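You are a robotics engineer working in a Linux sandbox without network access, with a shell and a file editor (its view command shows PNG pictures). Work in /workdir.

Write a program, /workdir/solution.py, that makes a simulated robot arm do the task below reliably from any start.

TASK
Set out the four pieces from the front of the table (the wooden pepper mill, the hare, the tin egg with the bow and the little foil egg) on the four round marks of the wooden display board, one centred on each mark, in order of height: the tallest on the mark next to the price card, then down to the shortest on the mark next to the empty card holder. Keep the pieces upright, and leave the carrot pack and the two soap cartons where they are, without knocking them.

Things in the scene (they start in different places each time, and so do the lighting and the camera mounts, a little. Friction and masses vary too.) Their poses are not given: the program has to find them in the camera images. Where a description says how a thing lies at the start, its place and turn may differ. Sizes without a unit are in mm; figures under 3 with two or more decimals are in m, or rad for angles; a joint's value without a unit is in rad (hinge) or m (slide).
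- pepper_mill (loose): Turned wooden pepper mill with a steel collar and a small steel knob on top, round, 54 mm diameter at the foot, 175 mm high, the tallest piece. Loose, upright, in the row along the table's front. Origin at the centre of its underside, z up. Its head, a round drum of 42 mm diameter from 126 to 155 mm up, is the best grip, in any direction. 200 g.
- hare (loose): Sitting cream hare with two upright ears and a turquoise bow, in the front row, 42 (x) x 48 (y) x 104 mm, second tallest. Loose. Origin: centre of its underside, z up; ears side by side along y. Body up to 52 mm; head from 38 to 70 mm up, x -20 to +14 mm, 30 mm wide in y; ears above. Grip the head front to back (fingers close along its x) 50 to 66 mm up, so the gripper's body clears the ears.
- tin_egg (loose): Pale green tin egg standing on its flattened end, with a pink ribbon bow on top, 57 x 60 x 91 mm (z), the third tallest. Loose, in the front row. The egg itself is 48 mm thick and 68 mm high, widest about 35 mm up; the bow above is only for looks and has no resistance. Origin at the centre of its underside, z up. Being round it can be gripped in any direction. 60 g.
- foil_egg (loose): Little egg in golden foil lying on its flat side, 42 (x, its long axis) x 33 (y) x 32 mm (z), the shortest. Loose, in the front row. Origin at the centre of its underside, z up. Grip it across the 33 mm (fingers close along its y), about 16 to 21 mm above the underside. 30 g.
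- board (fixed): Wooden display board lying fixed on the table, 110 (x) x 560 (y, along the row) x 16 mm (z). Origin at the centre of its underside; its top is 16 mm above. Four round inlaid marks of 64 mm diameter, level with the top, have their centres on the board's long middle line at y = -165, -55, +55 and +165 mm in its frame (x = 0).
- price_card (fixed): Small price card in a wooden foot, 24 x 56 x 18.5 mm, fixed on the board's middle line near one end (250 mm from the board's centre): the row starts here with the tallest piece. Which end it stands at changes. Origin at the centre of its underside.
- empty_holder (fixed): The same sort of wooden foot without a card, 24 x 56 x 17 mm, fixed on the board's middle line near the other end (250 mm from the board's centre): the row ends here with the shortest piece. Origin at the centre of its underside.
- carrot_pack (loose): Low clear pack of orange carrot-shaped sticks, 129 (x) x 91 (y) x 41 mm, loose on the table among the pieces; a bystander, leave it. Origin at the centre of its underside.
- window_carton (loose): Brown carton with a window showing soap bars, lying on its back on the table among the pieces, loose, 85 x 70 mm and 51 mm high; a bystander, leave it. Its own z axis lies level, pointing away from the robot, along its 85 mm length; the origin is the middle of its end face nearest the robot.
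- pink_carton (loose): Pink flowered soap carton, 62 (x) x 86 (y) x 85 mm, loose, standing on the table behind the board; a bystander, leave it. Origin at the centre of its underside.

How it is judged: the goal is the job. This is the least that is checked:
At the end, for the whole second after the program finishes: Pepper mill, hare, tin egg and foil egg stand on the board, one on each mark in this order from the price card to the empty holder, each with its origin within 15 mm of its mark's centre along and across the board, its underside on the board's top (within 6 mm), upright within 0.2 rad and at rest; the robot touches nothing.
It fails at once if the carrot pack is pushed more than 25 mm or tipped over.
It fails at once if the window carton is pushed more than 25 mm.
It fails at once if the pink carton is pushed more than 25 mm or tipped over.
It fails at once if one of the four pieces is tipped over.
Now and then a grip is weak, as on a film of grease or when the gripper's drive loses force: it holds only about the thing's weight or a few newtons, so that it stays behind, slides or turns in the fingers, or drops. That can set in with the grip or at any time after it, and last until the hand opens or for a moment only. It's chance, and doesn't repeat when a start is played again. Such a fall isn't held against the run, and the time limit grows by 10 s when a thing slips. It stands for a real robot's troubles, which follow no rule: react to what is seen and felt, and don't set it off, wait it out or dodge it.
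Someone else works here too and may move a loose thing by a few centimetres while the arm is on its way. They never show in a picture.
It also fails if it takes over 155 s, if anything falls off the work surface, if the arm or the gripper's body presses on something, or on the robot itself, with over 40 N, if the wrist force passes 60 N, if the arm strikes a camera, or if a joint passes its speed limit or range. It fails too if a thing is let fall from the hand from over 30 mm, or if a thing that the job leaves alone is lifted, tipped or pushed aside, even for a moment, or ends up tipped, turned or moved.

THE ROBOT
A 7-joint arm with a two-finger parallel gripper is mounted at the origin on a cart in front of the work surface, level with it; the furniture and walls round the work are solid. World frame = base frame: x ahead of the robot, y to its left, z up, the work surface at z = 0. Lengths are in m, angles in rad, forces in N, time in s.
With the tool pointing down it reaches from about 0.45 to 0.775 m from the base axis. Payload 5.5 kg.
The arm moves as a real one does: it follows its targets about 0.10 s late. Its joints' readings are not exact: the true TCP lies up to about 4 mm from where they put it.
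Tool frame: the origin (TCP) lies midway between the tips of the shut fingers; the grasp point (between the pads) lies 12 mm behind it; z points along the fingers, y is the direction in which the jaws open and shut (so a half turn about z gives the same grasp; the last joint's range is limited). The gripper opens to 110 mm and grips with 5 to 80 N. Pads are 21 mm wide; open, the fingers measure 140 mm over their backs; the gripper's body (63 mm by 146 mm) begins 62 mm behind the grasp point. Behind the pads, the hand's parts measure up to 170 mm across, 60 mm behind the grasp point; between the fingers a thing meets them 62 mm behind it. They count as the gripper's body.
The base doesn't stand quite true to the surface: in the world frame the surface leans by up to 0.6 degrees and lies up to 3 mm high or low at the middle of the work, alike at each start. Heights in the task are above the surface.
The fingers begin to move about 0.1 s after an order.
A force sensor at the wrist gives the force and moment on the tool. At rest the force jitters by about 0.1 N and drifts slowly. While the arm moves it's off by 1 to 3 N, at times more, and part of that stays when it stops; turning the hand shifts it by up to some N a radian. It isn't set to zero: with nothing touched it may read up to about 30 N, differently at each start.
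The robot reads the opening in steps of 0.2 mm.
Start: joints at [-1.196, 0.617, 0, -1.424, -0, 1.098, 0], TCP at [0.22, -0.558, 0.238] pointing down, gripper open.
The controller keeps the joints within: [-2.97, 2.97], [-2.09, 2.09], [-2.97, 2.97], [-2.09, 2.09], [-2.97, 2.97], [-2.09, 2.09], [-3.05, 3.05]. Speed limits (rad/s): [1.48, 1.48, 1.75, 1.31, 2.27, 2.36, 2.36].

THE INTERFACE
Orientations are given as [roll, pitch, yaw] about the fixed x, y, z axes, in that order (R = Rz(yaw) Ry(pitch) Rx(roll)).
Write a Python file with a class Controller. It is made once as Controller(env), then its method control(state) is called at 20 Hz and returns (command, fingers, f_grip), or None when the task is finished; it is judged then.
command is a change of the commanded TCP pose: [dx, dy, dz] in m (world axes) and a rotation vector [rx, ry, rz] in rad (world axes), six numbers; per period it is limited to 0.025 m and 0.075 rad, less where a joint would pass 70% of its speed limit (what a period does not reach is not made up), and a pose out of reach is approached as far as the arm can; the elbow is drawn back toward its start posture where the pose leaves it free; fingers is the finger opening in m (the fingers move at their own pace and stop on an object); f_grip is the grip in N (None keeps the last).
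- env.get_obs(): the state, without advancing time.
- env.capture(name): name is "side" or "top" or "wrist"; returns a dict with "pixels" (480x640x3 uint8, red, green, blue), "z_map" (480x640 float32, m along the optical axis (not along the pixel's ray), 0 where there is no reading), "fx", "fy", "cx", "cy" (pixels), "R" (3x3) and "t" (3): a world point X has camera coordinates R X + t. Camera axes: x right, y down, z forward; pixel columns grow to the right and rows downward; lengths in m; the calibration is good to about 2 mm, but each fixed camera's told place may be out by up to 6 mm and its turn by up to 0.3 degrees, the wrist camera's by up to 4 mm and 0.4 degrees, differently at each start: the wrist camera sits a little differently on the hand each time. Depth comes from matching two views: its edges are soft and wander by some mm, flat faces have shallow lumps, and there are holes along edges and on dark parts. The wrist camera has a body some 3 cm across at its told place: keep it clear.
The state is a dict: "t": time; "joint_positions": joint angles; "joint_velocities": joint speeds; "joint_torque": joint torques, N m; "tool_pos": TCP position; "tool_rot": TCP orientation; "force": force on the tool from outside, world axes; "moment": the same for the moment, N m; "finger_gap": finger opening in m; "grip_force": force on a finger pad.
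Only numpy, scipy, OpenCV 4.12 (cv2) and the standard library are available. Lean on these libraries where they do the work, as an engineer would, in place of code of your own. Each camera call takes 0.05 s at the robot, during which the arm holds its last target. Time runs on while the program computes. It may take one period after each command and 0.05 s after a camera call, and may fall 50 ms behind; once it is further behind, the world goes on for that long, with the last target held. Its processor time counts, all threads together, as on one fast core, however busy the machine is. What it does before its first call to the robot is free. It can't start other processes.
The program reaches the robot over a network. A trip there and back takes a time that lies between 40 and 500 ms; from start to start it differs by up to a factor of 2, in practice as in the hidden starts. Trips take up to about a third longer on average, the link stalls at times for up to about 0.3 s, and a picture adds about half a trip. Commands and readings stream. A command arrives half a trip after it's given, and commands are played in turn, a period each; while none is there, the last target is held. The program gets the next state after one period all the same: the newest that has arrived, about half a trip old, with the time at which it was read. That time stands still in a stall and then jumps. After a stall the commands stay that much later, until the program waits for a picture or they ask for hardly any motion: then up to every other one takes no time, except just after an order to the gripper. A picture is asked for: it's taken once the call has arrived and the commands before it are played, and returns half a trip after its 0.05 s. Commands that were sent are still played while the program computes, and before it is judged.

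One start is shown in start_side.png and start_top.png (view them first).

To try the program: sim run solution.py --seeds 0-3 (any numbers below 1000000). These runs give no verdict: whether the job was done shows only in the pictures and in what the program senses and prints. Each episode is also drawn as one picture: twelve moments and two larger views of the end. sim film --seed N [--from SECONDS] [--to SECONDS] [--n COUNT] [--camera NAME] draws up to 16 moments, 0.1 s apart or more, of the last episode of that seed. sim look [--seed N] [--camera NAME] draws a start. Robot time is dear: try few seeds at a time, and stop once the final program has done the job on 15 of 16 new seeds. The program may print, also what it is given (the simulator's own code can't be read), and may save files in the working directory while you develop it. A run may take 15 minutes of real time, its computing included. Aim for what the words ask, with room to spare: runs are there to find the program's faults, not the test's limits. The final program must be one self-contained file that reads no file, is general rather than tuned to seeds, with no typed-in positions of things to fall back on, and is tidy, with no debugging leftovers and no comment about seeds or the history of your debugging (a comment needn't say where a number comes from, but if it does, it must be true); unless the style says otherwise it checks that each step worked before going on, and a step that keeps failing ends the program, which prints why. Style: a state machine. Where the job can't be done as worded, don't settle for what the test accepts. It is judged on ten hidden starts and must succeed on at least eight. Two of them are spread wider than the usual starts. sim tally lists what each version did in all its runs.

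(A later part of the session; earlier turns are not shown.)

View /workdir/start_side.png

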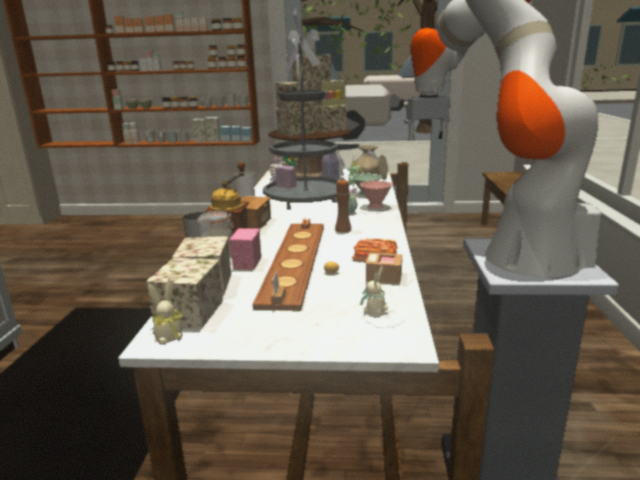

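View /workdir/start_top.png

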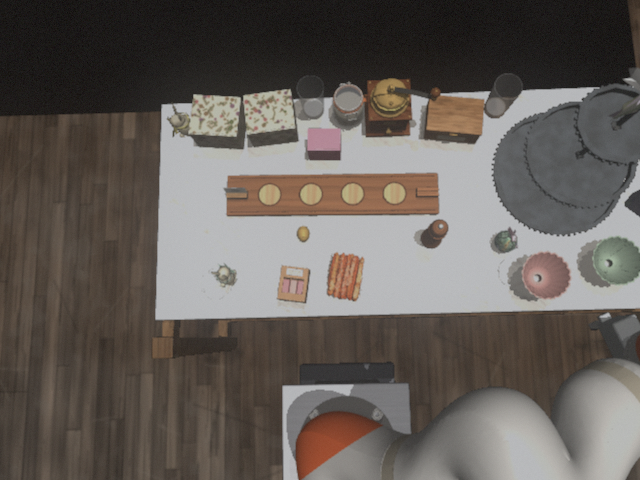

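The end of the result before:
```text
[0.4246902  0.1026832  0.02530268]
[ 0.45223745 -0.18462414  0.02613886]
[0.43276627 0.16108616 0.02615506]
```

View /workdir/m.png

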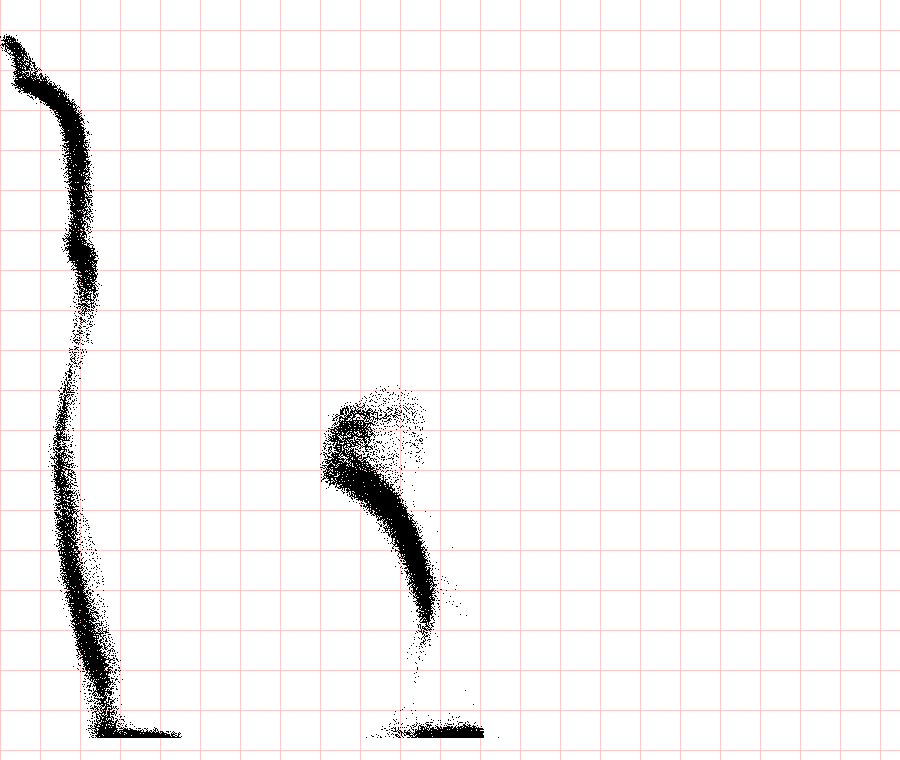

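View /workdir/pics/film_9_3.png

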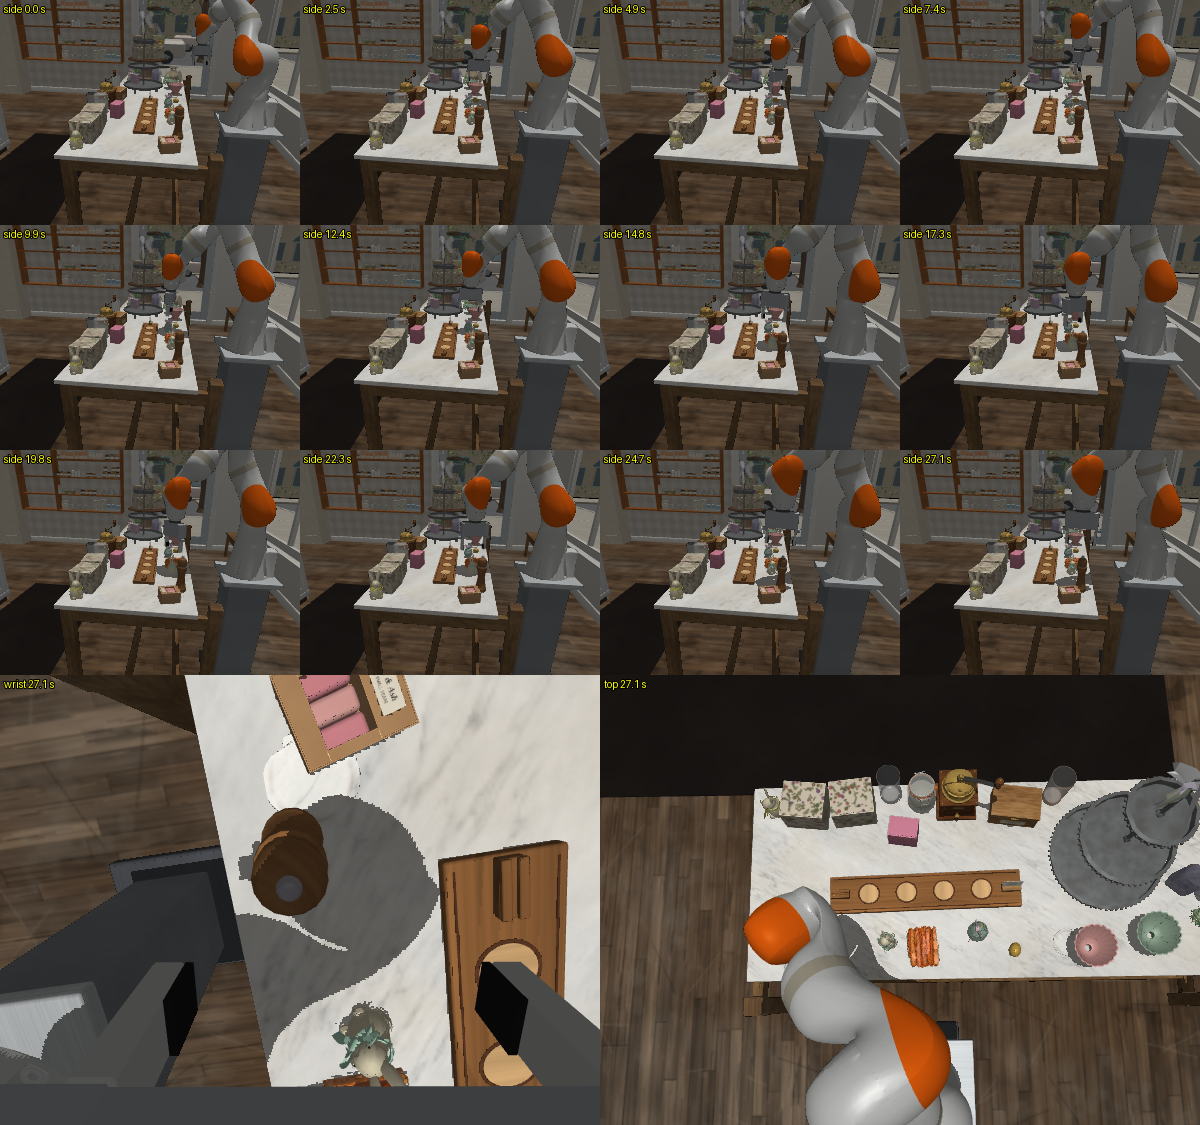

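```bash
cd /workdir; cat > solution.py <<'E'
"""Set four pieces out on the marks of a display board, in order of height.

The controller is a state machine (see State). Each state is a generator that
yields one motion command per period and returns the next state.

The top camera gives the table's outline and the tall obstacles. Everything that
needs precision comes from the wrist camera, whose mounting error is measured
against the fingers. A hand pose is [x, y, z, yaw, pitch], with pitch 0 for the
tool pointing down. Units are m, rad, N and s.
"""
from collections import Counter
from dataclasses import dataclass
from enum import Enum, auto

import cv2
import numpy as np
from scipy import ndimage, optimize, spatial
from scipy.spatial.transform import Rotation

PERIOD = 0.05
HOLD = np.zeros(6)
UP = np.array([0.0, 0.0, 1.0])

# Arm
SHOULDER_HEIGHT, UPPER_ARM, FOREARM, WRIST_TO_TCP = 0.36, 0.42, 0.40, 0.284
JOINT_SPEEDS = 0.55 * np.array([1.48, 1.48, 1.31, 2.36, 2.36])  # joints 1, 2, 4, 6, 7
LAST_JOINT_RANGE = 2.75
REACH = (0.425, 0.79)
TRAVEL_SPEED, CARRY_SPEED, VERTICAL_SPEED, TOUCH_SPEED = 0.35, 0.16, 0.12, 0.01
ACCELERATION = 0.8
BUMP_FORCE, TOUCH_FORCE = 12.0, 2.0

# Hand
FULL_OPENING = 0.11
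PAD_CENTRE, PAD_LENGTH = 0.012, 0.026  # behind the TCP
FINGER_HALF_WIDTH, FINGER_THICKNESS, FINGER_LENGTH = 0.0105, 0.015, 0.072

# Board, with the marks listed from the price card to the empty holder
BOARD_WIDTH, BOARD_LENGTH, BOARD_TOP = 0.11, 0.56, 0.016
MARK_OFFSETS = (0.165, 0.055, -0.055, -0.165)
MARK_RADIUS = 0.032
HOLDER_OFFSET = 0.25

SURVEY_RADIUS, SURVEY_HEIGHT = 0.58, 0.32
SURVEY_BEARINGS = np.radians([-46, -25, -4, 17, 36])
PLACE_TOLERANCE = 0.008
MAX_TRIES = 5


class Failure(Exception):
    """The job cannot go on; the message says why."""


# ---------------------------------------------------------------- geometry

def wrap(angle):
    return (angle + np.pi) % (2 * np.pi) - np.pi


def heading(angle):
    return np.array([np.cos(angle), np.sin(angle)])


def bearing(point):
    return np.arctan2(point[1], point[0])


def distance(a, b):
    """Horizontal distance between points, or between rows of points and a point."""
    return np.linalg.norm(np.asarray(a)[..., :2] - np.asarray(b)[..., :2], axis=-1)


def tool_rotation(pose):
    return Rotation.from_euler("xyz", [np.pi, pose[4], pose[3]])


def at_height(pose, z):
    return np.array([pose[0], pose[1], z, pose[3], pose[4]])


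def arm_joints(poses):
    """Approximate angles of joints 1, 2, 4, 6 and 7, the arm kept in one plane."""
    x, y, z, yaw, pitch = np.atleast_2d(poses).T
    lean = WRIST_TO_TCP * np.sin(pitch)
    x, y = x + lean * np.cos(yaw), y + lean * np.sin(yaw)
    out, up = np.hypot(x, y), z + WRIST_TO_TCP * np.cos(pitch) - SHOULDER_HEIGHT
    cosine = (out**2 + up**2 - UPPER_ARM**2 - FOREARM**2) / (2 * UPPER_ARM * FOREARM)
    elbow = np.arccos(np.clip(cosine, -1, 1))
    shoulder = np.arctan2(out, up) - np.arctan2(FOREARM * np.sin(elbow), UPPER_ARM + FOREARM * np.cos(elbow))
    base = np.arctan2(y, x)
    return np.column_stack([base, shoulder, -elbow, np.pi - shoulder - elbow, base + np.pi - yaw])


def usable_yaws(point, first, step):
    """The yaws first + k * step that the last joint can take over a point."""
    middle = bearing(point) + np.pi
    low, high = (middle - LAST_JOINT_RANGE - first) / step, (middle + LAST_JOINT_RANGE - first) / step
    return first + step * np.arange(np.ceil(low), np.floor(high) + 1)


def timed_path(waypoints, speed):
    """One pose per period along the waypoints, eased and within the speed limits."""
    legs = [np.linspace(a, b, 2 + int(distance(a, b) / 0.01 + abs(b[2] - a[2]) / 0.01))[1:]
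            for a, b in zip(waypoints[:-1], waypoints[1:])]
    path = np.vstack([waypoints[0]] + legs)
    steps = np.diff(path, axis=0)
    lengths = np.linalg.norm(steps[:, :3], axis=1)
    speed = min(speed, np.sqrt(ACCELERATION * lengths.sum()) + 0.005)
    joint_times = (np.abs(np.diff(arm_joints(path), axis=0)) / JOINT_SPEEDS).max(axis=1)
    turn_times = np.hypot(steps[:, 3] / 1.3, steps[:, 4] / 0.5)
    clock = np.r_[0, np.cumsum(np.max([lengths / speed, joint_times, turn_times], axis=0) + 1e-6)]
    ease = max(speed / ACCELERATION, min(turn_times.sum(), 0.3))
    ease = max(3, int(np.ceil(ease / PERIOD)))
    ticks = np.arange(2 - ease, np.ceil(clock[-1] / PERIOD) + ease) * PERIOD
    return np.column_stack([np.convolve(np.interp(ticks, clock, column), np.ones(ease) / ease, "valid")
                            for column in path.T])


# ---------------------------------------------------------------- the pieces

class Shape:
    """Signed distance field of a solid given as a test on x, y, z in mm."""
    CORNER = np.array([-45.0, -45.0, -15.0])

    def __init__(self, inside, height):
        x, y, z = np.ogrid[-45:46, -45:46, -15:int(height * 1000) + 16]
        solid = inside(x, y, z) & (z >= 0)
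        field = np.where(solid, 0.5 - ndimage.distance_transform_edt(solid),
                         ndimage.distance_transform_edt(~solid) - 0.5)
        self.field = ndimage.gaussian_filter(field, 0.8) / 1000

    def distances(self, points):
        return ndimage.map_coordinates(self.field, (points * 1000 - self.CORNER).T, order=1, mode="nearest")


def ellipsoid(x, y, z, centre, radii):
    return sum(((v - c) / r) ** 2 for v, c, r in zip((x, y, z), centre, radii)) <= 1


def mill_solid(x, y, z):
    heights = [0, 15, 40, 70, 90, 112, 122, 126, 153, 161, 165, 166, 172, 176]
    radii = [27, 26, 18, 15, 17, 22, 21, 20, 20, 15, 7, 6, 6, 2]
    return np.hypot(x, y) <= np.interp(z, heights, radii, right=-1)


def hare_solid(x, y, z):
    body = ellipsoid(x, y, z, (0, 0, 24), (20, 21, 30))
    head = ellipsoid(x, y, z, (-3, 0, 56), (17, 15, 16))
    ears = ellipsoid(x - 0.15 * (z - 86), np.abs(y) - 0.3 * (z - 86), z, (6, 11, 86), (3, 6, 18))
    return body | head | ears


def tin_egg_solid(x, y, z):
    return ellipsoid(x, y, z, (0, 0, 34), (26, 26, 36))


def foil_egg_solid(x, y, z):
    return ellipsoid(x, y, z, (0, 0, 16), (21, 16.5, 16.5))


@dataclass(eq=False)
class Piece:
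    name: str
    mark: int
    height: float
    radius: float               # of everything that belongs to it, seen from above
    shape: Shape
    tint: tuple                 # shares of red and green in its white-balanced colour
    search_level: float         # it is looked for in what rises above this height
    top_range: tuple            # where its highest visible point may lie
    grip_point: tuple           # in its own frame
    grip_width: float
    grip_force: float
    grip_yaw: float = None      # the hand's yaw in its frame; None when it is round
    position: np.ndarray = None  # of its origin, as last seen
    yaw: float = 0.0

    def world_grip_point(self):
        return self.position + Rotation.from_euler("z", self.yaw).apply(self.grip_point)


def make_pieces():
    """Shortest first: then the hand never has to work beside a taller piece on the board."""
    return [
        Piece("foil egg", 3, 0.032, 0.021, Shape(foil_egg_solid, 0.032), (0.44, 0.365),
              0.008, (0.027, 0.040), (0, 0, 0.019), 0.033, 15.0, 0.0),
        Piece("tin egg", 2, 0.091, 0.033, Shape(tin_egg_solid, 0.091), (0.315, 0.36),
              0.057, (0.066, 0.100), (0, 0, 0.035), 0.048, 20.0),
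        Piece("hare", 1, 0.104, 0.028, Shape(hare_solid, 0.104), (0.355, 0.343),
              0.057, (0.082, 0.112), (-0.003, 0, 0.057), 0.034, 20.0, np.pi / 2),
        Piece("pepper mill", 0, 0.175, 0.027, Shape(mill_solid, 0.175), (0.45, 0.323),
              0.120, (0.160, 0.185), (0, 0, 0.139), 0.042, 30.0),
    ]


@dataclass
class Hold:
    """How a piece sits in the hand, in the tool frame."""
    origin: np.ndarray
    up: np.ndarray
    points: np.ndarray          # what the wrist camera sees of it
    gap: float

    def pitch(self):
        """The hand's pitch that makes the piece upright."""
        return -np.arctan2(self.up[0], -self.up[2])

    def hand_pose(self, position, yaw):
        """The hand pose that stands the piece at a position."""
        pose = np.array([0, 0, 0, yaw, self.pitch()])
        pose[:3] = position - tool_rotation(pose).apply(self.origin)
        return pose


# ---------------------------------------------------------------- perception

class View:
    """One picture as a point cloud, without the false points along depth edges."""

    def __init__(self, shot, shift=np.zeros(3), stride=2):
        self.pixels, self.rotation = shot["pixels"], shot["R"]
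        self.eye = shift - shot["R"].T @ shot["t"]
        self.focal, self.centre = np.array([shot["fx"], shot["fy"]]), np.array([shot["cx"], shot["cy"]])
        self.depth = cv2.medianBlur(shot["z_map"], 3)
        step = cv2.morphologyEx(self.depth, cv2.MORPH_GRADIENT, np.ones((3, 3), np.uint8))
        self.valid = (self.depth > 0) & (step < 0.002 + 0.011 * self.depth)
        v, u = np.nonzero(self.valid[::stride, ::stride])
        self.uv = np.column_stack([u, v]) * stride
        z = self.depth[v * stride, u * stride, None]
        self.points = np.hstack([(self.uv - self.centre) / self.focal * z, z]) @ self.rotation + self.eye
        self.colours = self.pixels[v * stride, u * stride].astype(float)
        self.plane = None

    def project(self, points):
        local = (points - self.eye) @ self.rotation.T
        return local[:, :2] / np.maximum(local[:, 2:], 1e-3) * self.focal + self.centre, local[:, 2]

    def keep(self, chosen):
        self.points, self.colours, self.uv = self.points[chosen], self.colours[chosen], self.uv[chosen]

    def drop_with_fringe(self, unwanted):
        mask = np.zeros(self.depth.shape, np.uint8)
        mask[self.uv[unwanted, 1], self.uv[unwanted, 0]] = 1
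        mask = cv2.dilate(mask, np.ones((11, 11), np.uint8))
        self.keep(mask[self.uv[:, 1], self.uv[:, 0]] == 0)

    def table_z(self, points):
        return np.asarray(points)[..., :2] @ self.plane[:2] + self.plane[2]

    def fit_table(self, prior, bands, board=None):
        """Fit the table's plane, staying near a prior where little of it is in sight."""
        points = self.points[::7]
        z = points[:, 2] - (board.support(points) if board else 0)
        rows = np.column_stack([points[:, :2], np.ones(len(points))])
        self.plane = prior
        for band in bands:
            near = np.abs(rows @ self.plane - z) < band
            normal = rows[near].T @ rows[near] + 0.5 * np.eye(3)
            self.plane = prior + np.linalg.solve(normal, rows[near].T @ (z[near] - rows[near] @ prior))

    def cloud(self, white):
        """Points as (x, y, height over the table), and their shares of red and green."""
        points = self.points - np.outer(self.table_z(self.points), UP)
        raised = points[:, 2] > 0.006
        colours = self.colours[raised] / white + 1e-3
        return points[raised], (colours / colours.sum(axis=1, keepdims=True))[:, :2]

    def table_colour(self):
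        return np.median(self.colours[np.abs(self.points[:, 2] - self.table_z(self.points)) < 0.003], axis=0)

    def sees_past(self, points):
        """Which of some remembered points this picture shows to be gone."""
        uv, depth = self.project(points + np.outer(self.table_z(points), UP))
        nearest = cv2.erode(self.depth, np.ones((3, 3), np.uint8))
        u, v = np.rint(uv).astype(int).T
        inside = (u >= 0) & (u < nearest.shape[1]) & (v >= 0) & (v < nearest.shape[0]) & (depth > 0.05)
        gone = np.zeros(len(points), bool)
        gone[inside] = nearest[v[inside], u[inside]] > depth[inside] + 0.006
        return gone


def wrist_camera_error(view, tcp, rotation, gap):
    """How far the wrist camera misplaces things, in the tool frame, judged by the open fingers."""
    x, y, z = rotation.inv().apply(view.points - tcp).T
    brightness = view.colours.max(axis=1)
    errors = []
    for side in (1, -1):
        inner_face = (np.abs(side * y - gap / 2) < 0.008) & (np.abs(x) < 0.005)
        pad = inner_face & (np.abs(z + PAD_CENTRE + 0.002) < 0.006)
        bar = inner_face & (np.abs(z + 0.040) < 0.005)
        if min(pad.sum(), bar.sum()) < 20:
            raise Failure("the wrist camera does not see the fingers")
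        pad_y = np.median(y[pad])
        front = (np.abs(side * (y - pad_y) - 0.007) < 0.003) & (np.abs(z + 0.03) < 0.02) & (np.abs(x + 0.01) < 0.008)
        dark = brightness < (np.median(brightness[pad]) + np.median(brightness[bar])) / 2
        pad_end = np.percentile(z[inner_face & dark & (np.abs(z + 0.02) < 0.02)], 5)
        errors.append([np.median(x[front]) + 0.010, pad_y, pad_end + PAD_LENGTH])
    return np.clip(np.mean(errors, axis=0), -0.005, 0.005)


def clusters(points, cell, thin=0):
    """Index arrays of the groups of points that touch when seen from above.

    Parts narrower than `thin` cells are left out.
    """
    if len(points) == 0:
        return []
    i, j = ((points[:, :2] - points[:, :2].min(axis=0)) / cell).astype(int).T + 1 + thin
    grid = np.zeros((i.max() + 2 + thin, j.max() + 2 + thin), np.uint8)
    grid[i, j] = 1
    grid = cv2.morphologyEx(grid, cv2.MORPH_CLOSE, np.ones((3, 3), np.uint8))
    if thin:
        grid = cv2.morphologyEx(grid, cv2.MORPH_OPEN, np.ones((thin, thin), np.uint8))
    labels = cv2.connectedComponents(grid)[1][i, j]
    return [np.flatnonzero(labels == k) for k in np.flatnonzero(np.bincount(labels) >= 20) if k]


def bounding_box(points):
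    """Centre, short side, long side and direction of the long side of the smallest rectangle."""
    centre, (a, b), angle = cv2.minAreaRect(points[:, :2].astype(np.float32))
    return np.array(centre), min(a, b), max(a, b), np.radians(angle) + (np.pi / 2 if b > a else 0)


def long_axis(points):
    return bearing(np.linalg.eigh(np.cov(points[:, :2].T))[1][:, 1])


def sample(points, count):
    return points[::max(1, len(points) // count)]


class Board:
    """The board's pose, its axis pointing to the price card, and its marks."""

    def __init__(self, points):
        level = points[np.abs(points[:, 2] - BOARD_TOP) < 0.003]
        for group in clusters(level, 0.003, thin=5):
            self.centre, width, length, angle = bounding_box(level[group])
            if abs(width - BOARD_WIDTH) < 0.02 and abs(length - BOARD_LENGTH) < 0.025:
                break
        else:
            raise Failure("the board was not found")
        self.axis = heading(angle)
        cards = points[self.near_holder(points) & (points[:, 2] > BOARD_TOP + 0.026)]
        ends = np.sign(self.local(cards)[0])
        if len(ends) < 10 or abs(ends.mean()) < 0.6:
            raise Failure("could not tell which end of the board has the price card")
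        self.axis *= np.sign(ends.mean())
        self.marks = [self.centre + offset * self.axis for offset in MARK_OFFSETS]
        self.mark_ranges = [np.inf] * len(self.marks)

    def local(self, points):
        relative = np.asarray(points)[..., :2] - self.centre
        return relative @ self.axis, relative @ [-self.axis[1], self.axis[0]]

    def edge_distance(self, points):
        """Distance from the board's outline, negative inside it."""
        along, across = self.local(points)
        return np.maximum(np.abs(along) - BOARD_LENGTH / 2, np.abs(across) - BOARD_WIDTH / 2)

    def support(self, points, margin=0.0):
        return BOARD_TOP * (self.edge_distance(points) < margin)

    def near_holder(self, points):
        along, across = self.local(points)
        return (np.abs(np.abs(along) - HOLDER_OFFSET) < 0.036) & (np.abs(across) < 0.026)

    def refine_marks(self, view):
        """Locate each mark by its dark rim, if this view is the nearest clear one so far."""
        half, rim = 50, MARK_RADIUS * 1000 + 1
        v, u = np.mgrid[-half:half + 1, -half:half + 1]
        radius = np.hypot(u, v)[10:-10, 10:-10]
        ring = np.exp(-((radius - rim) / 3) ** 2) / 2 - np.exp(-((radius - rim) / 1.5) ** 2)
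        grey = np.log(cv2.cvtColor(view.pixels, cv2.COLOR_RGB2GRAY).astype(np.float32) + 5)
        for k, offset in enumerate(MARK_OFFSETS):
            guess = self.centre + offset * self.axis
            spot = np.r_[guess, view.table_z(guess) + BOARD_TOP]
            reach = np.linalg.norm(spot - view.eye)
            if reach > self.mark_ranges[k]:
                continue
            uv, _ = view.project(spot + np.column_stack([u.ravel(), v.ravel(), 0 * u.ravel()]) / 1000)
            patch = cv2.remap(grey, uv.reshape(*u.shape, 2).astype(np.float32), None, cv2.INTER_LINEAR)
            patch = np.clip(patch - cv2.GaussianBlur(patch, (0, 0), 2.5), -0.2, 0.2)
            _, score, _, best = cv2.minMaxLoc(cv2.matchTemplate(patch, ring.astype(np.float32), cv2.TM_CCOEFF_NORMED))
            if score > 0.45:
                self.marks[k], self.mark_ranges[k] = guess + (np.array(best) - 10) / 1000, reach


def fit_upright(piece, points):
    """Fit the piece's shape, standing on z = 0, to points. Returns x, y, yaw and the share that fits."""
    centre = points[points[:, 2] > piece.search_level, :2].mean(axis=0)
    if piece.grip_yaw is None:
        yaws = [0.0]
    else:
        # The top of a piece that is not round is longest across the direction in which it is gripped.
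        yaw = long_axis(points[points[:, 2] > 0.74 * piece.height]) - piece.grip_yaw
        yaws = [yaw, yaw + np.pi]
    points = sample(points, 400)

    def misfit(pose):
        local = Rotation.from_euler("z", -pose[2]).apply(points - [pose[0], pose[1], 0])
        return piece.shape.distances(local)

    fits = [optimize.least_squares(misfit, [*centre, yaw], loss="cauchy", f_scale=0.0015, x_scale=[0.01, 0.01, 0.5],
                                   gtol=None, ftol=1e-3, max_nfev=20) for yaw in yaws]
    best = min(fits, key=lambda fit: fit.cost)
    return best.x, np.mean(np.abs(best.fun) < 0.003)


def find_upright(piece, points, tints, board):
    """Look for the piece standing on the table or the board. Returns x, y, yaw, or None."""
    height = points[:, 2] - board.support(points, margin=0.004)
    usable = (height > 0.008) & ~board.near_holder(points)
    points, tints, height = points[usable], tints[usable], height[usable]
    above = np.flatnonzero(height > piece.search_level)
    best, best_share = None, 0.5
    for group in clusters(points[above], 0.003):
        centre, _, length, _ = bounding_box(points[above[group]])
        if not 0.02 < length < 2 * piece.radius + 0.015:
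            continue
        own = distance(points, centre) < piece.radius + 0.002
        body = points[own] - board.support(centre) * UP
        if len(body) < 40 or not piece.top_range[0] < np.sort(body[:, 2])[-4] < piece.top_range[1]:
            continue
        if np.linalg.norm(np.median(tints[own], axis=0) - piece.tint) > 0.06:
            continue
        pose, share = fit_upright(piece, body)
        if share > best_share:
            best, best_share = pose, share
    return best


def slip_between(before, after):
    """The turn about the jaw axis and the shift that take one cloud of a held piece to another.

    Returns None when the second cloud does not show the piece.
    """
    if len(after) < max(30, 0.2 * len(before)):
        return None
    tree, probes = spatial.cKDTree(before), sample(after, 300)
    pivot = np.array([0, 0, -PAD_CENTRE])

    def align(angle, drop):
        turn = Rotation.from_euler("y", angle)
        shift = pivot - turn.apply(pivot) + [0, 0, drop]
        for _ in range(40):
            gaps, nearest = tree.query(turn.inv().apply(probes - shift))
            close = gaps <= np.percentile(gaps, 85)
            a, b = before[nearest[close]], probes[close]
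            (ax, _, az), (bx, _, bz) = (a - a.mean(axis=0)).T, (b - b.mean(axis=0)).T
            turn = Rotation.from_euler("y", np.arctan2(az @ bx - ax @ bz, ax @ bx + az @ bz))
            shift = b.mean(axis=0) - turn.apply(a.mean(axis=0))
        return gaps[close].mean(), turn, shift

    if np.percentile(tree.query(probes)[0], 80) < 0.001:
        return Rotation.identity(), np.zeros(3)
    error, turn, shift = min((align(angle, drop) for angle in (0, -0.4, 0.4) for drop in (0, 0.012)),
                             key=lambda result: result[0])
    return (turn, shift) if error < 0.0015 else None


# ---------------------------------------------------------------- clearance

def hand_boxes(opening, pitch=0.0):
    """The hand as upright boxes: centre x, y, half sizes x, y, corner radius, underside over the TCP."""
    finger_y = (opening + FINGER_THICKNESS) / 2
    parts = [(0, side * finger_y, FINGER_HALF_WIDTH, FINGER_THICKNESS / 2, 0, low, high)
             for side in (1, -1) for low, high in ((0, 0.03), (0.03, FINGER_LENGTH))]
    parts += [(0, 0, 0.032, 0.085, 0, FINGER_LENGTH, 0.15),        # body
              (-0.065, 0.0125, 0.035, 0.02, 0, 0.115, 0.155),      # camera
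              (0, 0, 0, 0, 0.085, 0.155, 0.33)]                    # wrist
    x, y, half_x, half_y, radius, low, high = np.array(parts).T
    middle, half_z = (low + high) / 2, (high - low) / 2
    sine, cosine = np.sin(pitch), np.cos(pitch)
    underside = middle * cosine - x * sine - half_z * cosine - (half_x + radius) * abs(sine)
    return np.column_stack([x * cosine + middle * sine, y, half_x * cosine + half_z * abs(sine),
                            half_y, radius, underside])


class Obstacles:
    """What stands on the table, as columns reaching up to the highest point seen."""

    def __init__(self, points, plane, cell):
        keys = np.rint(points[:, :2] / cell).astype(np.int64) @ [100000, 1]
        order = np.lexsort((-points[:, 2], keys))
        _, first, count = np.unique(keys[order], return_index=True, return_counts=True)
        tops = points[order[first[count > 1]]]
        tops[:, 2] += tops[:, :2] @ plane[:2] + plane[2]
        self.tops = tops.astype(np.float32)

    def gaps(self, poses, boxes):
        """For each box in turn: its horizontal distance to each column, and the TCP height that just clears it."""
        low, high = poses[:, :2].min(axis=0) - 0.35, poses[:, :2].max(axis=0) + 0.35
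        tops = self.tops[((self.tops[:, :2] > low) & (self.tops[:, :2] < high)).all(axis=1)]
        x, y, _, yaw, _ = poses.astype(np.float32).T[:, :, None]
        dx, dy = tops[:, 0] - x, tops[:, 1] - y
        along, across = dx * np.cos(yaw) + dy * np.sin(yaw), dx * np.sin(yaw) - dy * np.cos(yaw)
        for centre_x, centre_y, half_x, half_y, radius, underside in boxes.astype(np.float32):
            clear_z = tops[:, 2] - underside
            tall = clear_z > poses[:, 2].min() - 0.04
            out_x = np.maximum(np.abs(along[:, tall] - centre_x) - half_x, 0)
            out_y = np.maximum(np.abs(across[:, tall] - centre_y) - half_y, 0)
            yield np.sqrt(out_x * out_x + out_y * out_y) - radius, clear_z[tall]

    def clearance(self, poses, boxes):
        """The room left at each pose, and on the way straight down to it, up to 40 mm."""
        return np.min([np.hypot(np.maximum(gap, 0), np.maximum(poses[:, 2:3] - clear_z, 0)).min(axis=1, initial=0.04)
                       for gap, clear_z in self.gaps(poses, boxes)], axis=0)

    def lowest(self, poses, boxes, margin, headroom):
        """Each pose's own height, or more where needed to pass over all within the margin."""
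        floor = np.max([np.where(gap < margin, clear_z, -1).max(axis=1, initial=-1)
                        for gap, clear_z in self.gaps(poses, boxes)], axis=0)
        return np.maximum(poses[:, 2], floor + headroom)


class Scene:
    """All that the cameras have shown so far."""

    def __init__(self, top_view, hand_position):
        top_view.keep(top_view.points[:, 2] > -0.05)
        arm = heading(bearing(hand_position))
        top_view.keep(top_view.points[:, :2] @ [-arm[1], arm[0]] > 0.17)
        top_view.fit_table(np.zeros(3), (0.025, 0.012, 0.008))
        heights = top_view.points[:, 2] - top_view.table_z(top_view.points)
        flat = top_view.points[np.abs(heights) < 0.025]
        groups = clusters(flat, 0.006)
        if not groups:
            raise Failure("the table was not found")
        self.outline = spatial.ConvexHull(flat[max(groups, key=len), :2]).equations
        self.plane = top_view.plane
        self.board = None
        tall = top_view.points[heights > 0.19]
        self.points = tall[self.edge_distance(tall) < 0.05]

    def edge_distance(self, points):
        """Distance from the table's outline, negative inside it."""
        return (points[..., :2] @ self.outline[:, :2].T + self.outline[:, 2]).max(axis=-1)

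    def table_z(self, points):
        return np.asarray(points)[..., :2] @ self.plane[:2] + self.plane[2]

    def update(self, view, points):
        merged = np.vstack([points, self.points[~view.sees_past(self.points)]])
        keys = np.rint(merged / 0.003).astype(np.int64) @ [10**10, 10**5, 1]
        self.points = merged[np.unique(keys, return_index=True)[1]]

    def outside(self, piece):
        """Which points are not part of the piece."""
        on_board = self.points[:, 2] < self.board.support(self.points, 0.004) + 0.005
        return on_board | (distance(self.points, piece.position) > piece.radius + 0.007)

    def forget(self, piece):
        self.points = self.points[self.outside(piece)]

    def obstacles(self, without=None, cell=0.005):
        return Obstacles(self.points[self.outside(without)] if without else self.points, self.plane, cell)


# ---------------------------------------------------------------- state machine

class State(Enum):
    SURVEY = auto()     # map the table; find the board and the pieces
    CHOOSE = auto()     # pick the next piece to move
    APPROACH = auto()   # hover over it until a fresh picture agrees with the plan
    GRIP = auto()       # go down, look once more, close
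    LIFT = auto()       # lift a little and see that it came along
    CARRY = auto()      # take it to above its mark
    SET_DOWN = auto()   # lower it until it touches
    RELEASE = auto()    # open, rise, see where it stands
    SEARCH = auto()     # find a piece that is not where it was expected
    INSPECT = auto()    # look over the whole row
    DONE = auto()
    FAILED = auto()


class Controller:
    def __init__(self, env):
        self.env = env
        self.pieces = make_pieces()
        self.handlers = {
            State.SURVEY: self.survey, State.CHOOSE: self.choose, State.APPROACH: self.approach,
            State.GRIP: self.grip, State.LIFT: self.lift, State.CARRY: self.carry,
            State.SET_DOWN: self.set_down, State.RELEASE: self.release, State.SEARCH: self.search,
            State.INSPECT: self.inspect,
        }
        self.obs = None
        self.pose = None                    # the commanded hand pose
        self.opening, self.force = FULL_OPENING, None
        self.camera_error = self.white = self.scene = self.view = None
        self.piece = None                   # the piece being moved
        self.grasp = None                   # the hand pose planned for gripping it
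        self.hold = None
        self.target = None                  # where it is to be set down
        self.tries = Counter()
        self.state, self.steps = State.SURVEY, self.survey()

    def control(self, state):
        self.obs = state
        while self.state not in (State.DONE, State.FAILED):
            try:
                return next(self.steps), self.opening, self.force
            except StopIteration as finished:
                self.enter(finished.value)
            except Failure as failure:
                self.say(f"giving up in {self.state.name}: {failure}")
                self.enter(State.FAILED)
        return None

    def enter(self, state):
        self.state = state
        self.steps = self.handlers[state]() if state in self.handlers else None

    def say(self, text):
        print(f"{self.obs['t']:6.1f} s  {text}")

    def setback(self, reason):
        """Count a failed step against the current piece; too many end the program."""
        self.say(f"{self.piece.name}: {reason}")
        self.tries[self.piece.name] += 1
        if self.tries[self.piece.name] > MAX_TRIES:
            raise Failure(f"the {self.piece.name} keeps failing, last because {reason}")

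    # ---- states

    def survey(self):
        self.pose = self.measured_pose()
        self.scene = Scene(View(self.env.capture("top")), self.pose[:3])
        self.camera_error = wrist_camera_error(View(self.env.capture("wrist"), stride=1), self.pose[:3],
                                               tool_rotation(self.pose), self.obs["finger_gap"])
        views, clouds = [], []
        for angle in SURVEY_BEARINGS:
            yield from self.move([[*SURVEY_RADIUS * heading(angle), SURVEY_HEIGHT, angle + np.pi / 2, 0]])
            clouds.append(self.look())
            views.append(self.view)
        self.scene.plane = np.mean([view.plane for view in views], axis=0)
        points, tints = (np.vstack(part) for part in zip(*clouds))
        self.scene.board = Board(points)
        for view in views:
            self.scene.board.refine_marks(view)
        for piece in self.pieces:
            if not self.locate(piece, (points, tints)):
                raise Failure(f"the {piece.name} was not found standing within reach")
        return State.CHOOSE

    def choose(self):
        yield from ()
        waiting = [piece for piece in self.pieces if self.off_mark(piece) > PLACE_TOLERANCE]
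        if not waiting:
            return State.INSPECT
        rooms = [self.plan_grasp(piece)[2] for piece in waiting]
        roomy = [piece for piece, room in zip(waiting, rooms) if room > 0.008]
        self.piece = roomy[0] if roomy else waiting[int(np.argmax(rooms))]
        return State.APPROACH

    def approach(self):
        piece = self.piece
        planned = self.plan_grasp(piece)
        for attempt in range(6):
            self.grasp, self.opening, _ = planned
            hover = at_height(self.grasp, piece.position[2] + max(piece.height + 0.015, 0.07))
            # Until the spot has been seen afresh, leave room for things to have been moved.
            yield from self.travel(hover, margin=0.012 if attempt else 0.05, stay_high=not attempt)
            if not self.locate(piece, self.look(), within=0.1):
                self.setback("it is not where it was last seen")
                return State.SEARCH
            planned = grasp, opening, room = self.plan_grasp(piece)
            if room < 0.002:
                self.setback("there is no room for the fingers")
                return State.CHOOSE
            if distance(grasp, self.pose) < 0.006 and abs(grasp[3] - self.pose[3]) < 0.15 \
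                    and self.pose[2] < hover[2] + 0.03:
                self.grasp, self.opening = grasp, opening
                return State.GRIP
        self.setback("the hand could not be lined up over it")
        return State.CHOOSE

    def grip(self):
        piece, hover_z = self.piece, self.pose[2]
        yield from self.set_fingers(self.opening)
        arrived = yield from self.move([at_height(self.grasp, hover_z), self.grasp], VERTICAL_SPEED, self.bumped())
        if not (arrived and self.locate(piece, self.look(), within=0.03)
                and distance(piece.world_grip_point(), self.pose) < 0.005):
            self.setback("it is not between the fingers")
            yield from self.move([at_height(self.pose, hover_z)], VERTICAL_SPEED)
            return State.APPROACH
        yield from self.close_fingers(piece.grip_force)
        gap = self.obs["finger_gap"]
        to_tool = tool_rotation(self.pose).inv()
        origin = to_tool.apply(piece.position - self.pose[:3])
        origin[1] -= to_tool.apply(piece.world_grip_point() - self.pose[:3])[1]  # the fingers centre it
        self.hold = Hold(origin, to_tool.apply(UP), None, gap)
        self.hold.points = self.look_in_hand()
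        if abs(gap - piece.grip_width) > 0.008 or len(self.hold.points) < 50:
            self.setback(f"the fingers closed to {gap * 1000:.0f} mm")
            return State.RELEASE
        self.scene.forget(piece)
        return State.LIFT

    def lift(self):
        self.target = self.piece.position
        yield from self.move([at_height(self.pose, self.pose[2] + 0.012)], 0.05, self.slipping)
        slip = self.check_hold()
        if slip is None:
            self.setback("it stayed behind")
            return State.RELEASE
        if slip > 0.003 or self.slipping():
            self.setback("it slid when lifted")
            return State.SET_DOWN
        return State.CARRY

    def carry(self):
        mark = self.scene.board.marks[self.piece.mark]
        self.target = np.r_[mark, self.scene.table_z(mark) + BOARD_TOP]
        route = self.plan_carry()
        bumped = self.bumped()
        arrived = yield from self.move(route, CARRY_SPEED, lambda: self.slipping() or bumped())
        if self.check_hold() is None:
            self.setback("it fell from the hand")
            return State.RELEASE
        if not arrived:
            self.setback("it shifted on the way")
            return State.CARRY
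        self.target[2] = self.view.table_z(mark) + BOARD_TOP
        return State.SET_DOWN

    def set_down(self):
        rest = self.hold.hand_pose(self.target, self.pose[3])
        near = at_height(rest, min(rest[2] + 0.004, max(self.pose[2], rest[2])))
        yield from self.move([at_height(rest, max(self.pose[2], near[2])), near], 0.05, self.bumped(6.0))
        yield from self.move([at_height(self.pose, rest[2] - 0.002)], TOUCH_SPEED, self.bumped(TOUCH_FORCE))
        return State.RELEASE

    def release(self):
        piece = self.piece
        piece.position = self.pose[:3] + tool_rotation(self.pose).apply(self.hold.origin)
        self.hold = None
        yield from self.set_fingers(piece.grip_width + 0.022)
        top = self.scene.table_z(self.pose) + self.scene.board.support(self.pose) + piece.height
        clear = at_height(self.pose, max(top + 0.025, self.pose[2] + 0.03))
        yield from self.move([clear], VERTICAL_SPEED)
        yield from self.move([[*clear[:4], 0]])
        if not self.locate(piece, self.look(), within=0.1):
            return State.SEARCH
        self.say(f"{piece.name}: stands {self.off_mark(piece) * 1000:.1f} mm from its mark")
        if self.off_mark(piece) > PLACE_TOLERANCE:
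            self.setback("it is not on its mark")
        return State.CHOOSE

    def search(self):
        self.opening = FULL_OPENING
        last_seen = self.piece.position
        spots = [np.clip(np.linalg.norm(last_seen[:2]), 0.46, 0.7) * heading(bearing(last_seen))]
        spots += [SURVEY_RADIUS * heading(angle) for angle in SURVEY_BEARINGS]
        for spot in spots:
            yield from self.travel([*spot, SURVEY_HEIGHT - 0.04, bearing(spot) + np.pi / 2, 0])
            if self.locate(self.piece, self.look()):
                return State.CHOOSE
        raise Failure(f"the {self.piece.name} is nowhere to be seen standing")

    def inspect(self):
        self.opening = FULL_OPENING
        board = self.scene.board
        yaws = usable_yaws(board.centre, bearing(board.axis) + np.pi / 2, np.pi)
        yaw = yaws[np.argmin(np.abs(yaws - self.pose[3]))]
        yield from self.travel([*board.centre + 0.03 * heading(yaw), SURVEY_HEIGHT, yaw, 0])
        cloud = self.look()
        for self.piece in self.pieces:
            if not self.locate(self.piece, cloud, within=0.1):
                self.setback("it is missing from the row")
                return State.SEARCH
            if self.off_mark(self.piece) > PLACE_TOLERANCE:
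                self.setback("it is off its mark")
                return State.CHOOSE
        self.say("done: " + ", ".join(f"{p.name} {self.off_mark(p) * 1000:.1f} mm off" for p in self.pieces))
        return State.DONE

    # ---- sensing

    def measured_pose(self):
        x, y, z = self.obs["tool_pos"]
        _, pitch, yaw = self.obs["tool_rot"]
        expected = arm_joints([x, y, z, 0, 0])[0, 4] - self.obs["joint_positions"][6]
        return np.array([x, y, z, expected + wrap(yaw - expected), pitch])

    def take_view(self):
        """Take a wrist picture, without the hand. Returns its points in the tool frame too."""
        rotation = tool_rotation(self.pose)
        view = self.view = View(self.env.capture("wrist"), -rotation.apply(self.camera_error))
        x, y, z = ((view.points - self.pose[:3]) @ rotation.as_matrix()).T
        half_gap = self.obs["finger_gap"] / 2
        fingers = (np.abs(y) > half_gap - 0.002) & (np.abs(y) < half_gap + FINGER_THICKNESS + 0.002) \
            & (np.abs(x) < FINGER_HALF_WIDTH + 0.003) & (z < 0.002)
        body = (np.abs(x) < 0.04) & (z < -FINGER_LENGTH + 0.004)
        view.drop_with_fringe(fingers | body)
        view.keep((view.points[:, 2] > -0.03) & (self.scene.edge_distance(view.points) < 0.02))
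        view.fit_table(self.scene.plane, (0.012, 0.005, 0.002), self.scene.board)
        return (view.points - self.pose[:3]) @ rotation.as_matrix()

    def look(self):
        """Take a wrist picture and bring the scene up to date. Returns the picture's cloud."""
        self.take_view()
        if self.white is None:
            self.white = self.view.table_colour()
        points, tints = self.view.cloud(self.white)
        self.scene.update(self.view, points)
        if self.scene.board:
            self.scene.board.refine_marks(self.view)
        return points, tints

    def look_in_hand(self):
        """What the wrist camera sees of the held piece, in the tool frame."""
        local = self.take_view()
        points = self.view.points
        height = points[:, 2] - self.view.table_z(points) - self.scene.board.support(points, 0.005)
        offsets = local - self.hold.origin
        from_axis = np.linalg.norm(np.cross(offsets, self.hold.up), axis=1)
        return local[(from_axis < self.piece.radius + 0.008) & (height > 0.006) & (offsets @ self.hold.up > 0)]

    def check_hold(self):
        """Measure how the piece sits in the hand now. Returns how far it moved, or None if it is gone."""
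        hold, points, gap = self.hold, self.look_in_hand(), self.obs["finger_gap"]
        slip = slip_between(hold.points, points) if gap > 0.6 * self.piece.grip_width else None
        if slip is None:
            return None
        turn, shift = slip
        self.hold = Hold(turn.apply(hold.origin) + shift, turn.apply(hold.up), points, gap)
        return np.linalg.norm(self.hold.origin - hold.origin)

    def locate(self, piece, cloud, within=np.inf):
        """Update the piece's pose from a cloud, looking no further than `within` from where it was."""
        points, tints = cloud
        near = (np.linalg.norm(points[:, :2], axis=1) < REACH[1] + 0.06) & (self.scene.edge_distance(points) < 0.01)
        if piece.position is not None:
            near &= distance(points, piece.position) < within + piece.radius
        found = find_upright(piece, points[near], tints[near], self.scene.board)
        if found is None:
            return False
        surface = self.scene if piece.position is None else self.view
        piece.position = np.r_[found[:2], surface.table_z(found) + self.scene.board.support(found)]
        piece.yaw = found[2]
        return True

    def off_mark(self, piece):
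        return distance(piece.position, self.scene.board.marks[piece.mark])

    def slipping(self):
        return abs(self.obs["finger_gap"] - self.hold.gap) > 0.001

    def bumped(self, limit=BUMP_FORCE):
        """A test for the wrist force having changed by more than the limit from what it is now."""
        start = np.array(self.obs["force"])
        return lambda: np.linalg.norm(self.obs["force"] - start) > limit

    # ---- planning

    def plan_grasp(self, piece):
        """The hand pose and finger opening with good room and little turning, and that room."""
        point = piece.world_grip_point()
        if piece.grip_yaw is None:
            yaws = usable_yaws(point, self.pose[3], np.radians(10))
        else:
            yaws = usable_yaws(point, piece.yaw + piece.grip_yaw, np.pi)
        poses = np.array([[*point[:2], point[2] - PAD_CENTRE, yaw, 0] for yaw in yaws])
        obstacles, options = self.scene.obstacles(without=piece), []
        for spare, penalty in ((0.034, 0), (0.024, 0.004), (0.014, 0.009)):
            opening = piece.grip_width + spare
            rooms = obstacles.clearance(poses, hand_boxes(opening))
            scores = np.minimum(rooms, 0.02) - penalty - 0.002 * np.abs(yaws - self.pose[3])
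            best = np.argmax(scores)
            options.append((scores[best], poses[best], opening, rooms[best]))
        return max(options, key=lambda option: option[0])[1:]

    def plan_carry(self):
        """A curved route to above the target that keeps the piece low, round things rather than over them."""
        piece, hold = self.piece, self.hold
        obstacles = self.scene.obstacles(cell=0.008)
        ends = np.array([hold.hand_pose(self.target, yaw) for yaw in usable_yaws(self.target, self.pose[3], 0.2)])
        rooms = obstacles.clearance(ends, hand_boxes(piece.grip_width + 0.022, hold.pitch()))
        end = ends[np.argmax(np.minimum(rooms, 0.025) - 0.003 * np.abs(ends[:, 3] - self.pose[3]))]
        foot = self.target - end[:3]
        load = [foot[:2] @ heading(end[3]), 0, 0, 0, piece.radius, foot[2]]
        boxes = np.vstack([hand_boxes(hold.gap, hold.pitch()), load])

        length = distance(self.pose, end)
        u = np.linspace(0, 1, 4 + int(length / 0.02))[:, None]
        line = self.pose + u * (end - self.pose)
        line[:, 2], line[:, 4] = end[2] + 0.012, end[4]
        side = np.r_[heading(bearing(end - self.pose) + np.pi / 2), 0, 0, 0]
        bends = np.linspace(-1, 1, 7) * min(0.27, 1.2 * length)
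        routes = [line + 3 * u * (1 - u) * ((1 - u) * a + u * b) * side for a in bends for b in bends]

        def cost(route):
            radii = np.linalg.norm(route[:, :2], axis=1)
            astray = np.maximum(REACH[0] - radii, 0) + np.maximum(radii - REACH[1], 0)
            if astray.max() > max(astray[0], astray[-1]) + 0.001:
                return np.inf
            at_edge = self.scene.edge_distance(route) > -0.06
            rise = sum(obstacles.lowest(route, boxes[-3:], margin, 0.008) - route[:, 2] for margin in (0.015, 0.045))
            return distance(route[1:], route[:-1]).sum() * np.mean(1 + 40 * rise + 2 * at_edge)

        route = min(routes, key=cost)
        route = np.column_stack([np.interp(np.linspace(0, 1, 3 * len(u)), u[:, 0], column) for column in route.T])
        floor = self.scene.obstacles().lowest(route, boxes, 0.012, 0.012)
        along = np.r_[0, np.cumsum(distance(route[1:], route[:-1]))]
        route[:, 2] = (floor - np.maximum(np.abs(along - along[:, None]) - 0.015, 0)).max(axis=1)
        return route

    # ---- motion

    def move(self, waypoints, speed=TRAVEL_SPEED, stop=None):
        """Follow the waypoints and wait for the arm. Returns False if `stop` fired on the way."""
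        arrived = True
        for pose in timed_path(np.vstack([self.pose, waypoints]), speed):
            if stop and stop():
                arrived = False
                break
            turn = (tool_rotation(pose) * tool_rotation(self.pose).inv()).as_rotvec()
            shift, self.pose = pose[:3] - self.pose[:3], pose
            yield np.r_[shift, turn]
        for _ in range(int(2.0 / PERIOD)):
            error = np.abs(self.measured_pose() - self.pose)
            if error[:3].max() < 0.0005 and error[3:].max() < 0.003:
                break
            yield HOLD
        else:
            self.pose = self.measured_pose()
        return arrived

    def travel(self, goal, margin=0.05, stay_high=False):
        """Take the empty hand to a pose over whatever is in between, or just to above it."""
        line = np.linspace(self.pose, goal, 2 + int(distance(self.pose, goal) / 0.015 + abs(goal[3] - self.pose[3]) / 0.15))
        radii = np.linalg.norm(line[:, :2], axis=1, keepdims=True)
        line[:, :2] *= np.maximum(radii, min(REACH[0], radii[0, 0], radii[-1, 0])) / radii
        line[:, 2] = goal[2]
        floor = self.scene.obstacles(cell=0.008).lowest(line, hand_boxes(FULL_OPENING), margin, 0.012)
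        cruise = floor.max() + (0.02 if floor.max() > max(floor[-1], self.pose[2]) else 0)
        line[:, 2] = np.maximum(cruise, np.linspace(self.pose[2], cruise, len(line)))
        end = at_height(goal, floor[-1]) if stay_high else goal
        if not (yield from self.move(np.vstack([line, end]), stop=self.bumped())):
            raise Failure("the hand ran into something")

    def set_fingers(self, opening):
        self.opening = opening
        for _ in range(int(3.0 / PERIOD)):
            if abs(self.obs["finger_gap"] - opening) < 0.002:
                return
            yield HOLD
        raise Failure("the fingers do not move as told")

    def close_fingers(self, force):
        """Close, and wait until the fingers have moved and stopped."""
        self.opening, self.force = 0.0, force
        start = gap = self.obs["finger_gap"]
        since = self.obs["t"]
        for _ in range(int(3.0 / PERIOD)):
            yield HOLD
            if abs(self.obs["finger_gap"] - gap) > 0.0003:
                gap, since = self.obs["finger_gap"], self.obs["t"]
            elif gap < start - 0.003 and self.obs["t"] > since + 0.2:
                return
E
cat > dev/wrap.py <<'E'

# ---- development wrapper: logs states and saves every picture
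import pickle as _pk, time as _time, os as _os
_Base = Controller
class _Env:
    def __init__(s, env, c): s.env=env; s.c=c
    def get_obs(s): return s.env.get_obs()
    def capture(s, n):
        r=s.env.capture(n); c=s.c
        c._shots.append(dict(cam=n,shot=r,pose=c.pose.copy(),obs=c.obs,state=c.state.name,piece=c.piece and c.piece.name)); return r
class Controller(_Base):
    def __init__(s, env):
        s._shots=[]; s._log=[]; s._cpu=0; s._states=[]
        super().__init__(_Env(env,s))
    def enter(s, st):
        s._states.append('%s@%.1f'%(st.name[:4],s.obs['t'])); super().enter(st)
    def check_hold(s):
        r=super().check_hold()
        if r is None or r>.0005: s.say('  hold moved %s gap %.1f pitch %.2f origin %s'%(r and round(r*1e3,1),s.obs['finger_gap']*1e3,s.hold.pitch(),(s.hold.origin*1e3).round(1)))
        return r
    def control(s, st):
        t=_time.process_time()
        try: r=super().control(st)
        except Exception:
            import traceback; print(traceback.format_exc()); r=None
        s._cpu+=_time.process_time()-t
        s._log.append((st,s.state.name,None if s.pose is None else s.pose.copy(),s.opening,s.piece and s.piece.name))
        if r is None:
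            key=int(abs(s._log[0][0]['force'][0])*1e4)
            print(' '.join(s._states)); print('key',key,'cpu %.1f'%s._cpu,'shots',len(s._shots))
            _pk.dump(dict(shots=s._shots,log=s._log),open('/workdir/data/r_%d.pkl'%key,'wb'))
        return r
E
cat > dev/offline.py <<'E'
import sys,time,pickle; sys.path.insert(0,'/workdir')
import numpy as np, solution as S
np.set_printoptions(precision=4,suppress=True,linewidth=200)
class Env:
    def capture(s,n): return s.shot
env=Env(); t=time.time(); c=S.Controller(env); print('init',time.time()-t)
fu=S.fit_upright
def f2(p,pts):
    r=fu(p,pts); print('    fit',p.name,r[0],'%.2f'%r[1],len(pts)); return r
S.fit_upright=f2
for s in range(6):
    d=pickle.load(open(f'/workdir/data/sweep{s}.pkl','rb')); print('seed',s)
    c.obs=d['w0'][1]; c.pose=c.measured_pose(); c.white=None
    t=time.process_time()
    c.scene=S.Scene(S.View(d['top']),c.pose[:3]); print(' top',c.scene.plane,len(c.scene.points),time.process_time()-t)
    c.camera_error=S.wrist_camera_error(S.View(d['w0'][0],stride=1),c.pose[:3],S.tool_rotation(c.pose),c.obs['finger_gap']); print(' cam',c.camera_error*1e3,c.pose)
    cl=[];vs=[]; t=time.process_time()
    for env.shot,c.obs in d['views']:
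        c.pose=c.measured_pose(); cl.append(c.look()); vs.append(c.view)
    print(' looks',time.process_time()-t,len(c.scene.points)); t=time.process_time()
    c.scene.plane=np.mean([v.plane for v in vs],0)
    P,T=(np.vstack(p) for p in zip(*cl)); b=c.scene.board=S.Board(P); m0=np.array(b.marks)
    for v in vs: b.refine_marks(v)
    print(' board',b.centre,b.axis,((np.array(b.marks)-m0)*1e3).ravel(),np.array(b.mark_ranges),time.process_time()-t)
    for p in c.pieces:
        p.position=None; t=time.process_time(); ok=c.locate(p,(P,T)); t1=time.process_time(); print(' ',p.name,ok,p.position,'%.2f'%(t1-t),ok and c.plan_grasp(p),'%.2f'%(time.process_time()-t1))
E
OMP_NUM_THREADS=1 python3 dev/offline.py
```

```text
init 0.8592691421508789
seed 0
 top [-0.0073 -0.0071  0.0138] 2054 0.021554285000000117
 cam [ 1.9226 -3.2135 -1.1302] [ 0.2197 -0.5584  0.2375  1.9456  0.0016]
 looks 0.1743762900000001 43136
 board [ 0.6325 -0.0073] [-0.1472 -0.9891] [0. 0. 0. 0. 0. 0. 0. 0.] [inf inf inf inf] 0.05068918900000008
    fit foil egg [0.3888 0.3811 5.2307] 1.00 300
  foil egg True [ 0.3888  0.3811 -0.004 ] 0.05 (array([0.3888, 0.3811, 0.003 , 2.0892, 0.    ]), 0.067, np.float64(0.04)) 0.01
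    fit tin egg [ 0.4079 -0.3694 -0.1992] 0.66 607
    fit tin egg [ 0.4276  0.1024 -0.1559] 0.83 2011
  tin egg True [ 0.4276  0.1024 -0.0021] 0.04 (array([0.4276, 0.1024, 0.0209, 1.9897, 0.    ]), 0.082, np.float64(0.02901044860482216)) 0.02
    fit hare [ 0.4056 -0.3731  3.3901] 0.89 597
    fit hare [ 0.4321  0.1038 -4.375 ] 0.44 2004
  hare True [ 0.4056 -0.3731  0.0011] 0.05 (array([ 0.4085, -0.3723,  0.0461,  1.8193,  0.    ]), 0.068, np.float64(0.04)) 0.01
    fit pepper mill [ 0.4261 -0.1089  0.007 ] 0.99 2592
  pepper mill True [ 0.4261 -0.1089 -0.0007] 0.03 (array([ 0.4261, -0.1089,  0.1263,  2.1642,  0.    ]), 0.07600000000000001, np.float64(0.04)) 0.01
seed 1
 top [-0.0069 -0.0054  0.0062] 2252 0.012615967999999977
 cam [ 1.2166  1.0536 -0.7431] [ 0.2197 -0.5584  0.2375  1.9456  0.0016]
 looks 0.12129776300000006 40805
 board [0.5807 0.0808] [ 0.1278 -0.9918] [0. 0. 0. 0. 0. 0. 0. 0.] [inf inf inf inf] 0.03953573699999979
    fit foil egg [0.2574 0.4541 4.2288] 0.48 271
    fit foil egg [0.4574 0.0558 0.6778] 1.00 475
  foil egg True [ 0.4574  0.0558 -0.001 ] 0.05 (array([0.4574, 0.0558, 0.006 , 0.6778, 0.    ]), 0.067, np.float64(0.031766489148139954)) 0.01
    fit tin egg [ 0.4743 -0.2037 -0.1553] 0.61 1080
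    fit tin egg [0.5281 0.4101 0.0019] 0.87 805
  tin egg True [ 0.5281  0.4101 -0.0037] 0.04 (array([0.5281, 0.4101, 0.0193, 2.1642, 0.    ]), 0.082, np.float64(0.02407064968466065)) 0.02
    fit hare [ 0.4794 -0.2051  0.6496] 0.86 1061
  hare True [ 0.4794 -0.2051  0.0007] 0.04 (array([ 0.477 , -0.2069,  0.0457,  2.2204,  0.    ]), 0.068, np.float64(0.04)) 0.01
    fit pepper mill [ 0.556  -0.3603  0.0368] 1.00 1582
  pepper mill True [ 0.556  -0.3603  0.0013] 0.03 (array([ 0.556 , -0.3603,  0.1283,  2.1642,  0.    ]), 0.07600000000000001, np.float64(0.026541877352734305)) 0.02
seed 2
 top [-0.0007 -0.0056  0.0113] 2148 0.017097699999999882
 cam [ 2.6988 -2.2648  0.2519] [ 0.2197 -0.5584  0.2375  1.9456  0.0016]
 looks 0.16173258400000012 33959
Traceback (most recent call last):
  File "/workdir/dev/offline.py", line 22, in <module>
    P,T=(np.vstack(p) for p in zip(*cl)); b=c.scene.board=S.Board(P); m0=np.array(b.marks)
                                                          ~~~~~~~^^^
  File "/workdir/solution.py", line 342, in __init__
    raise Failure("the board was not found")
solution.Failure: the board was not found
```

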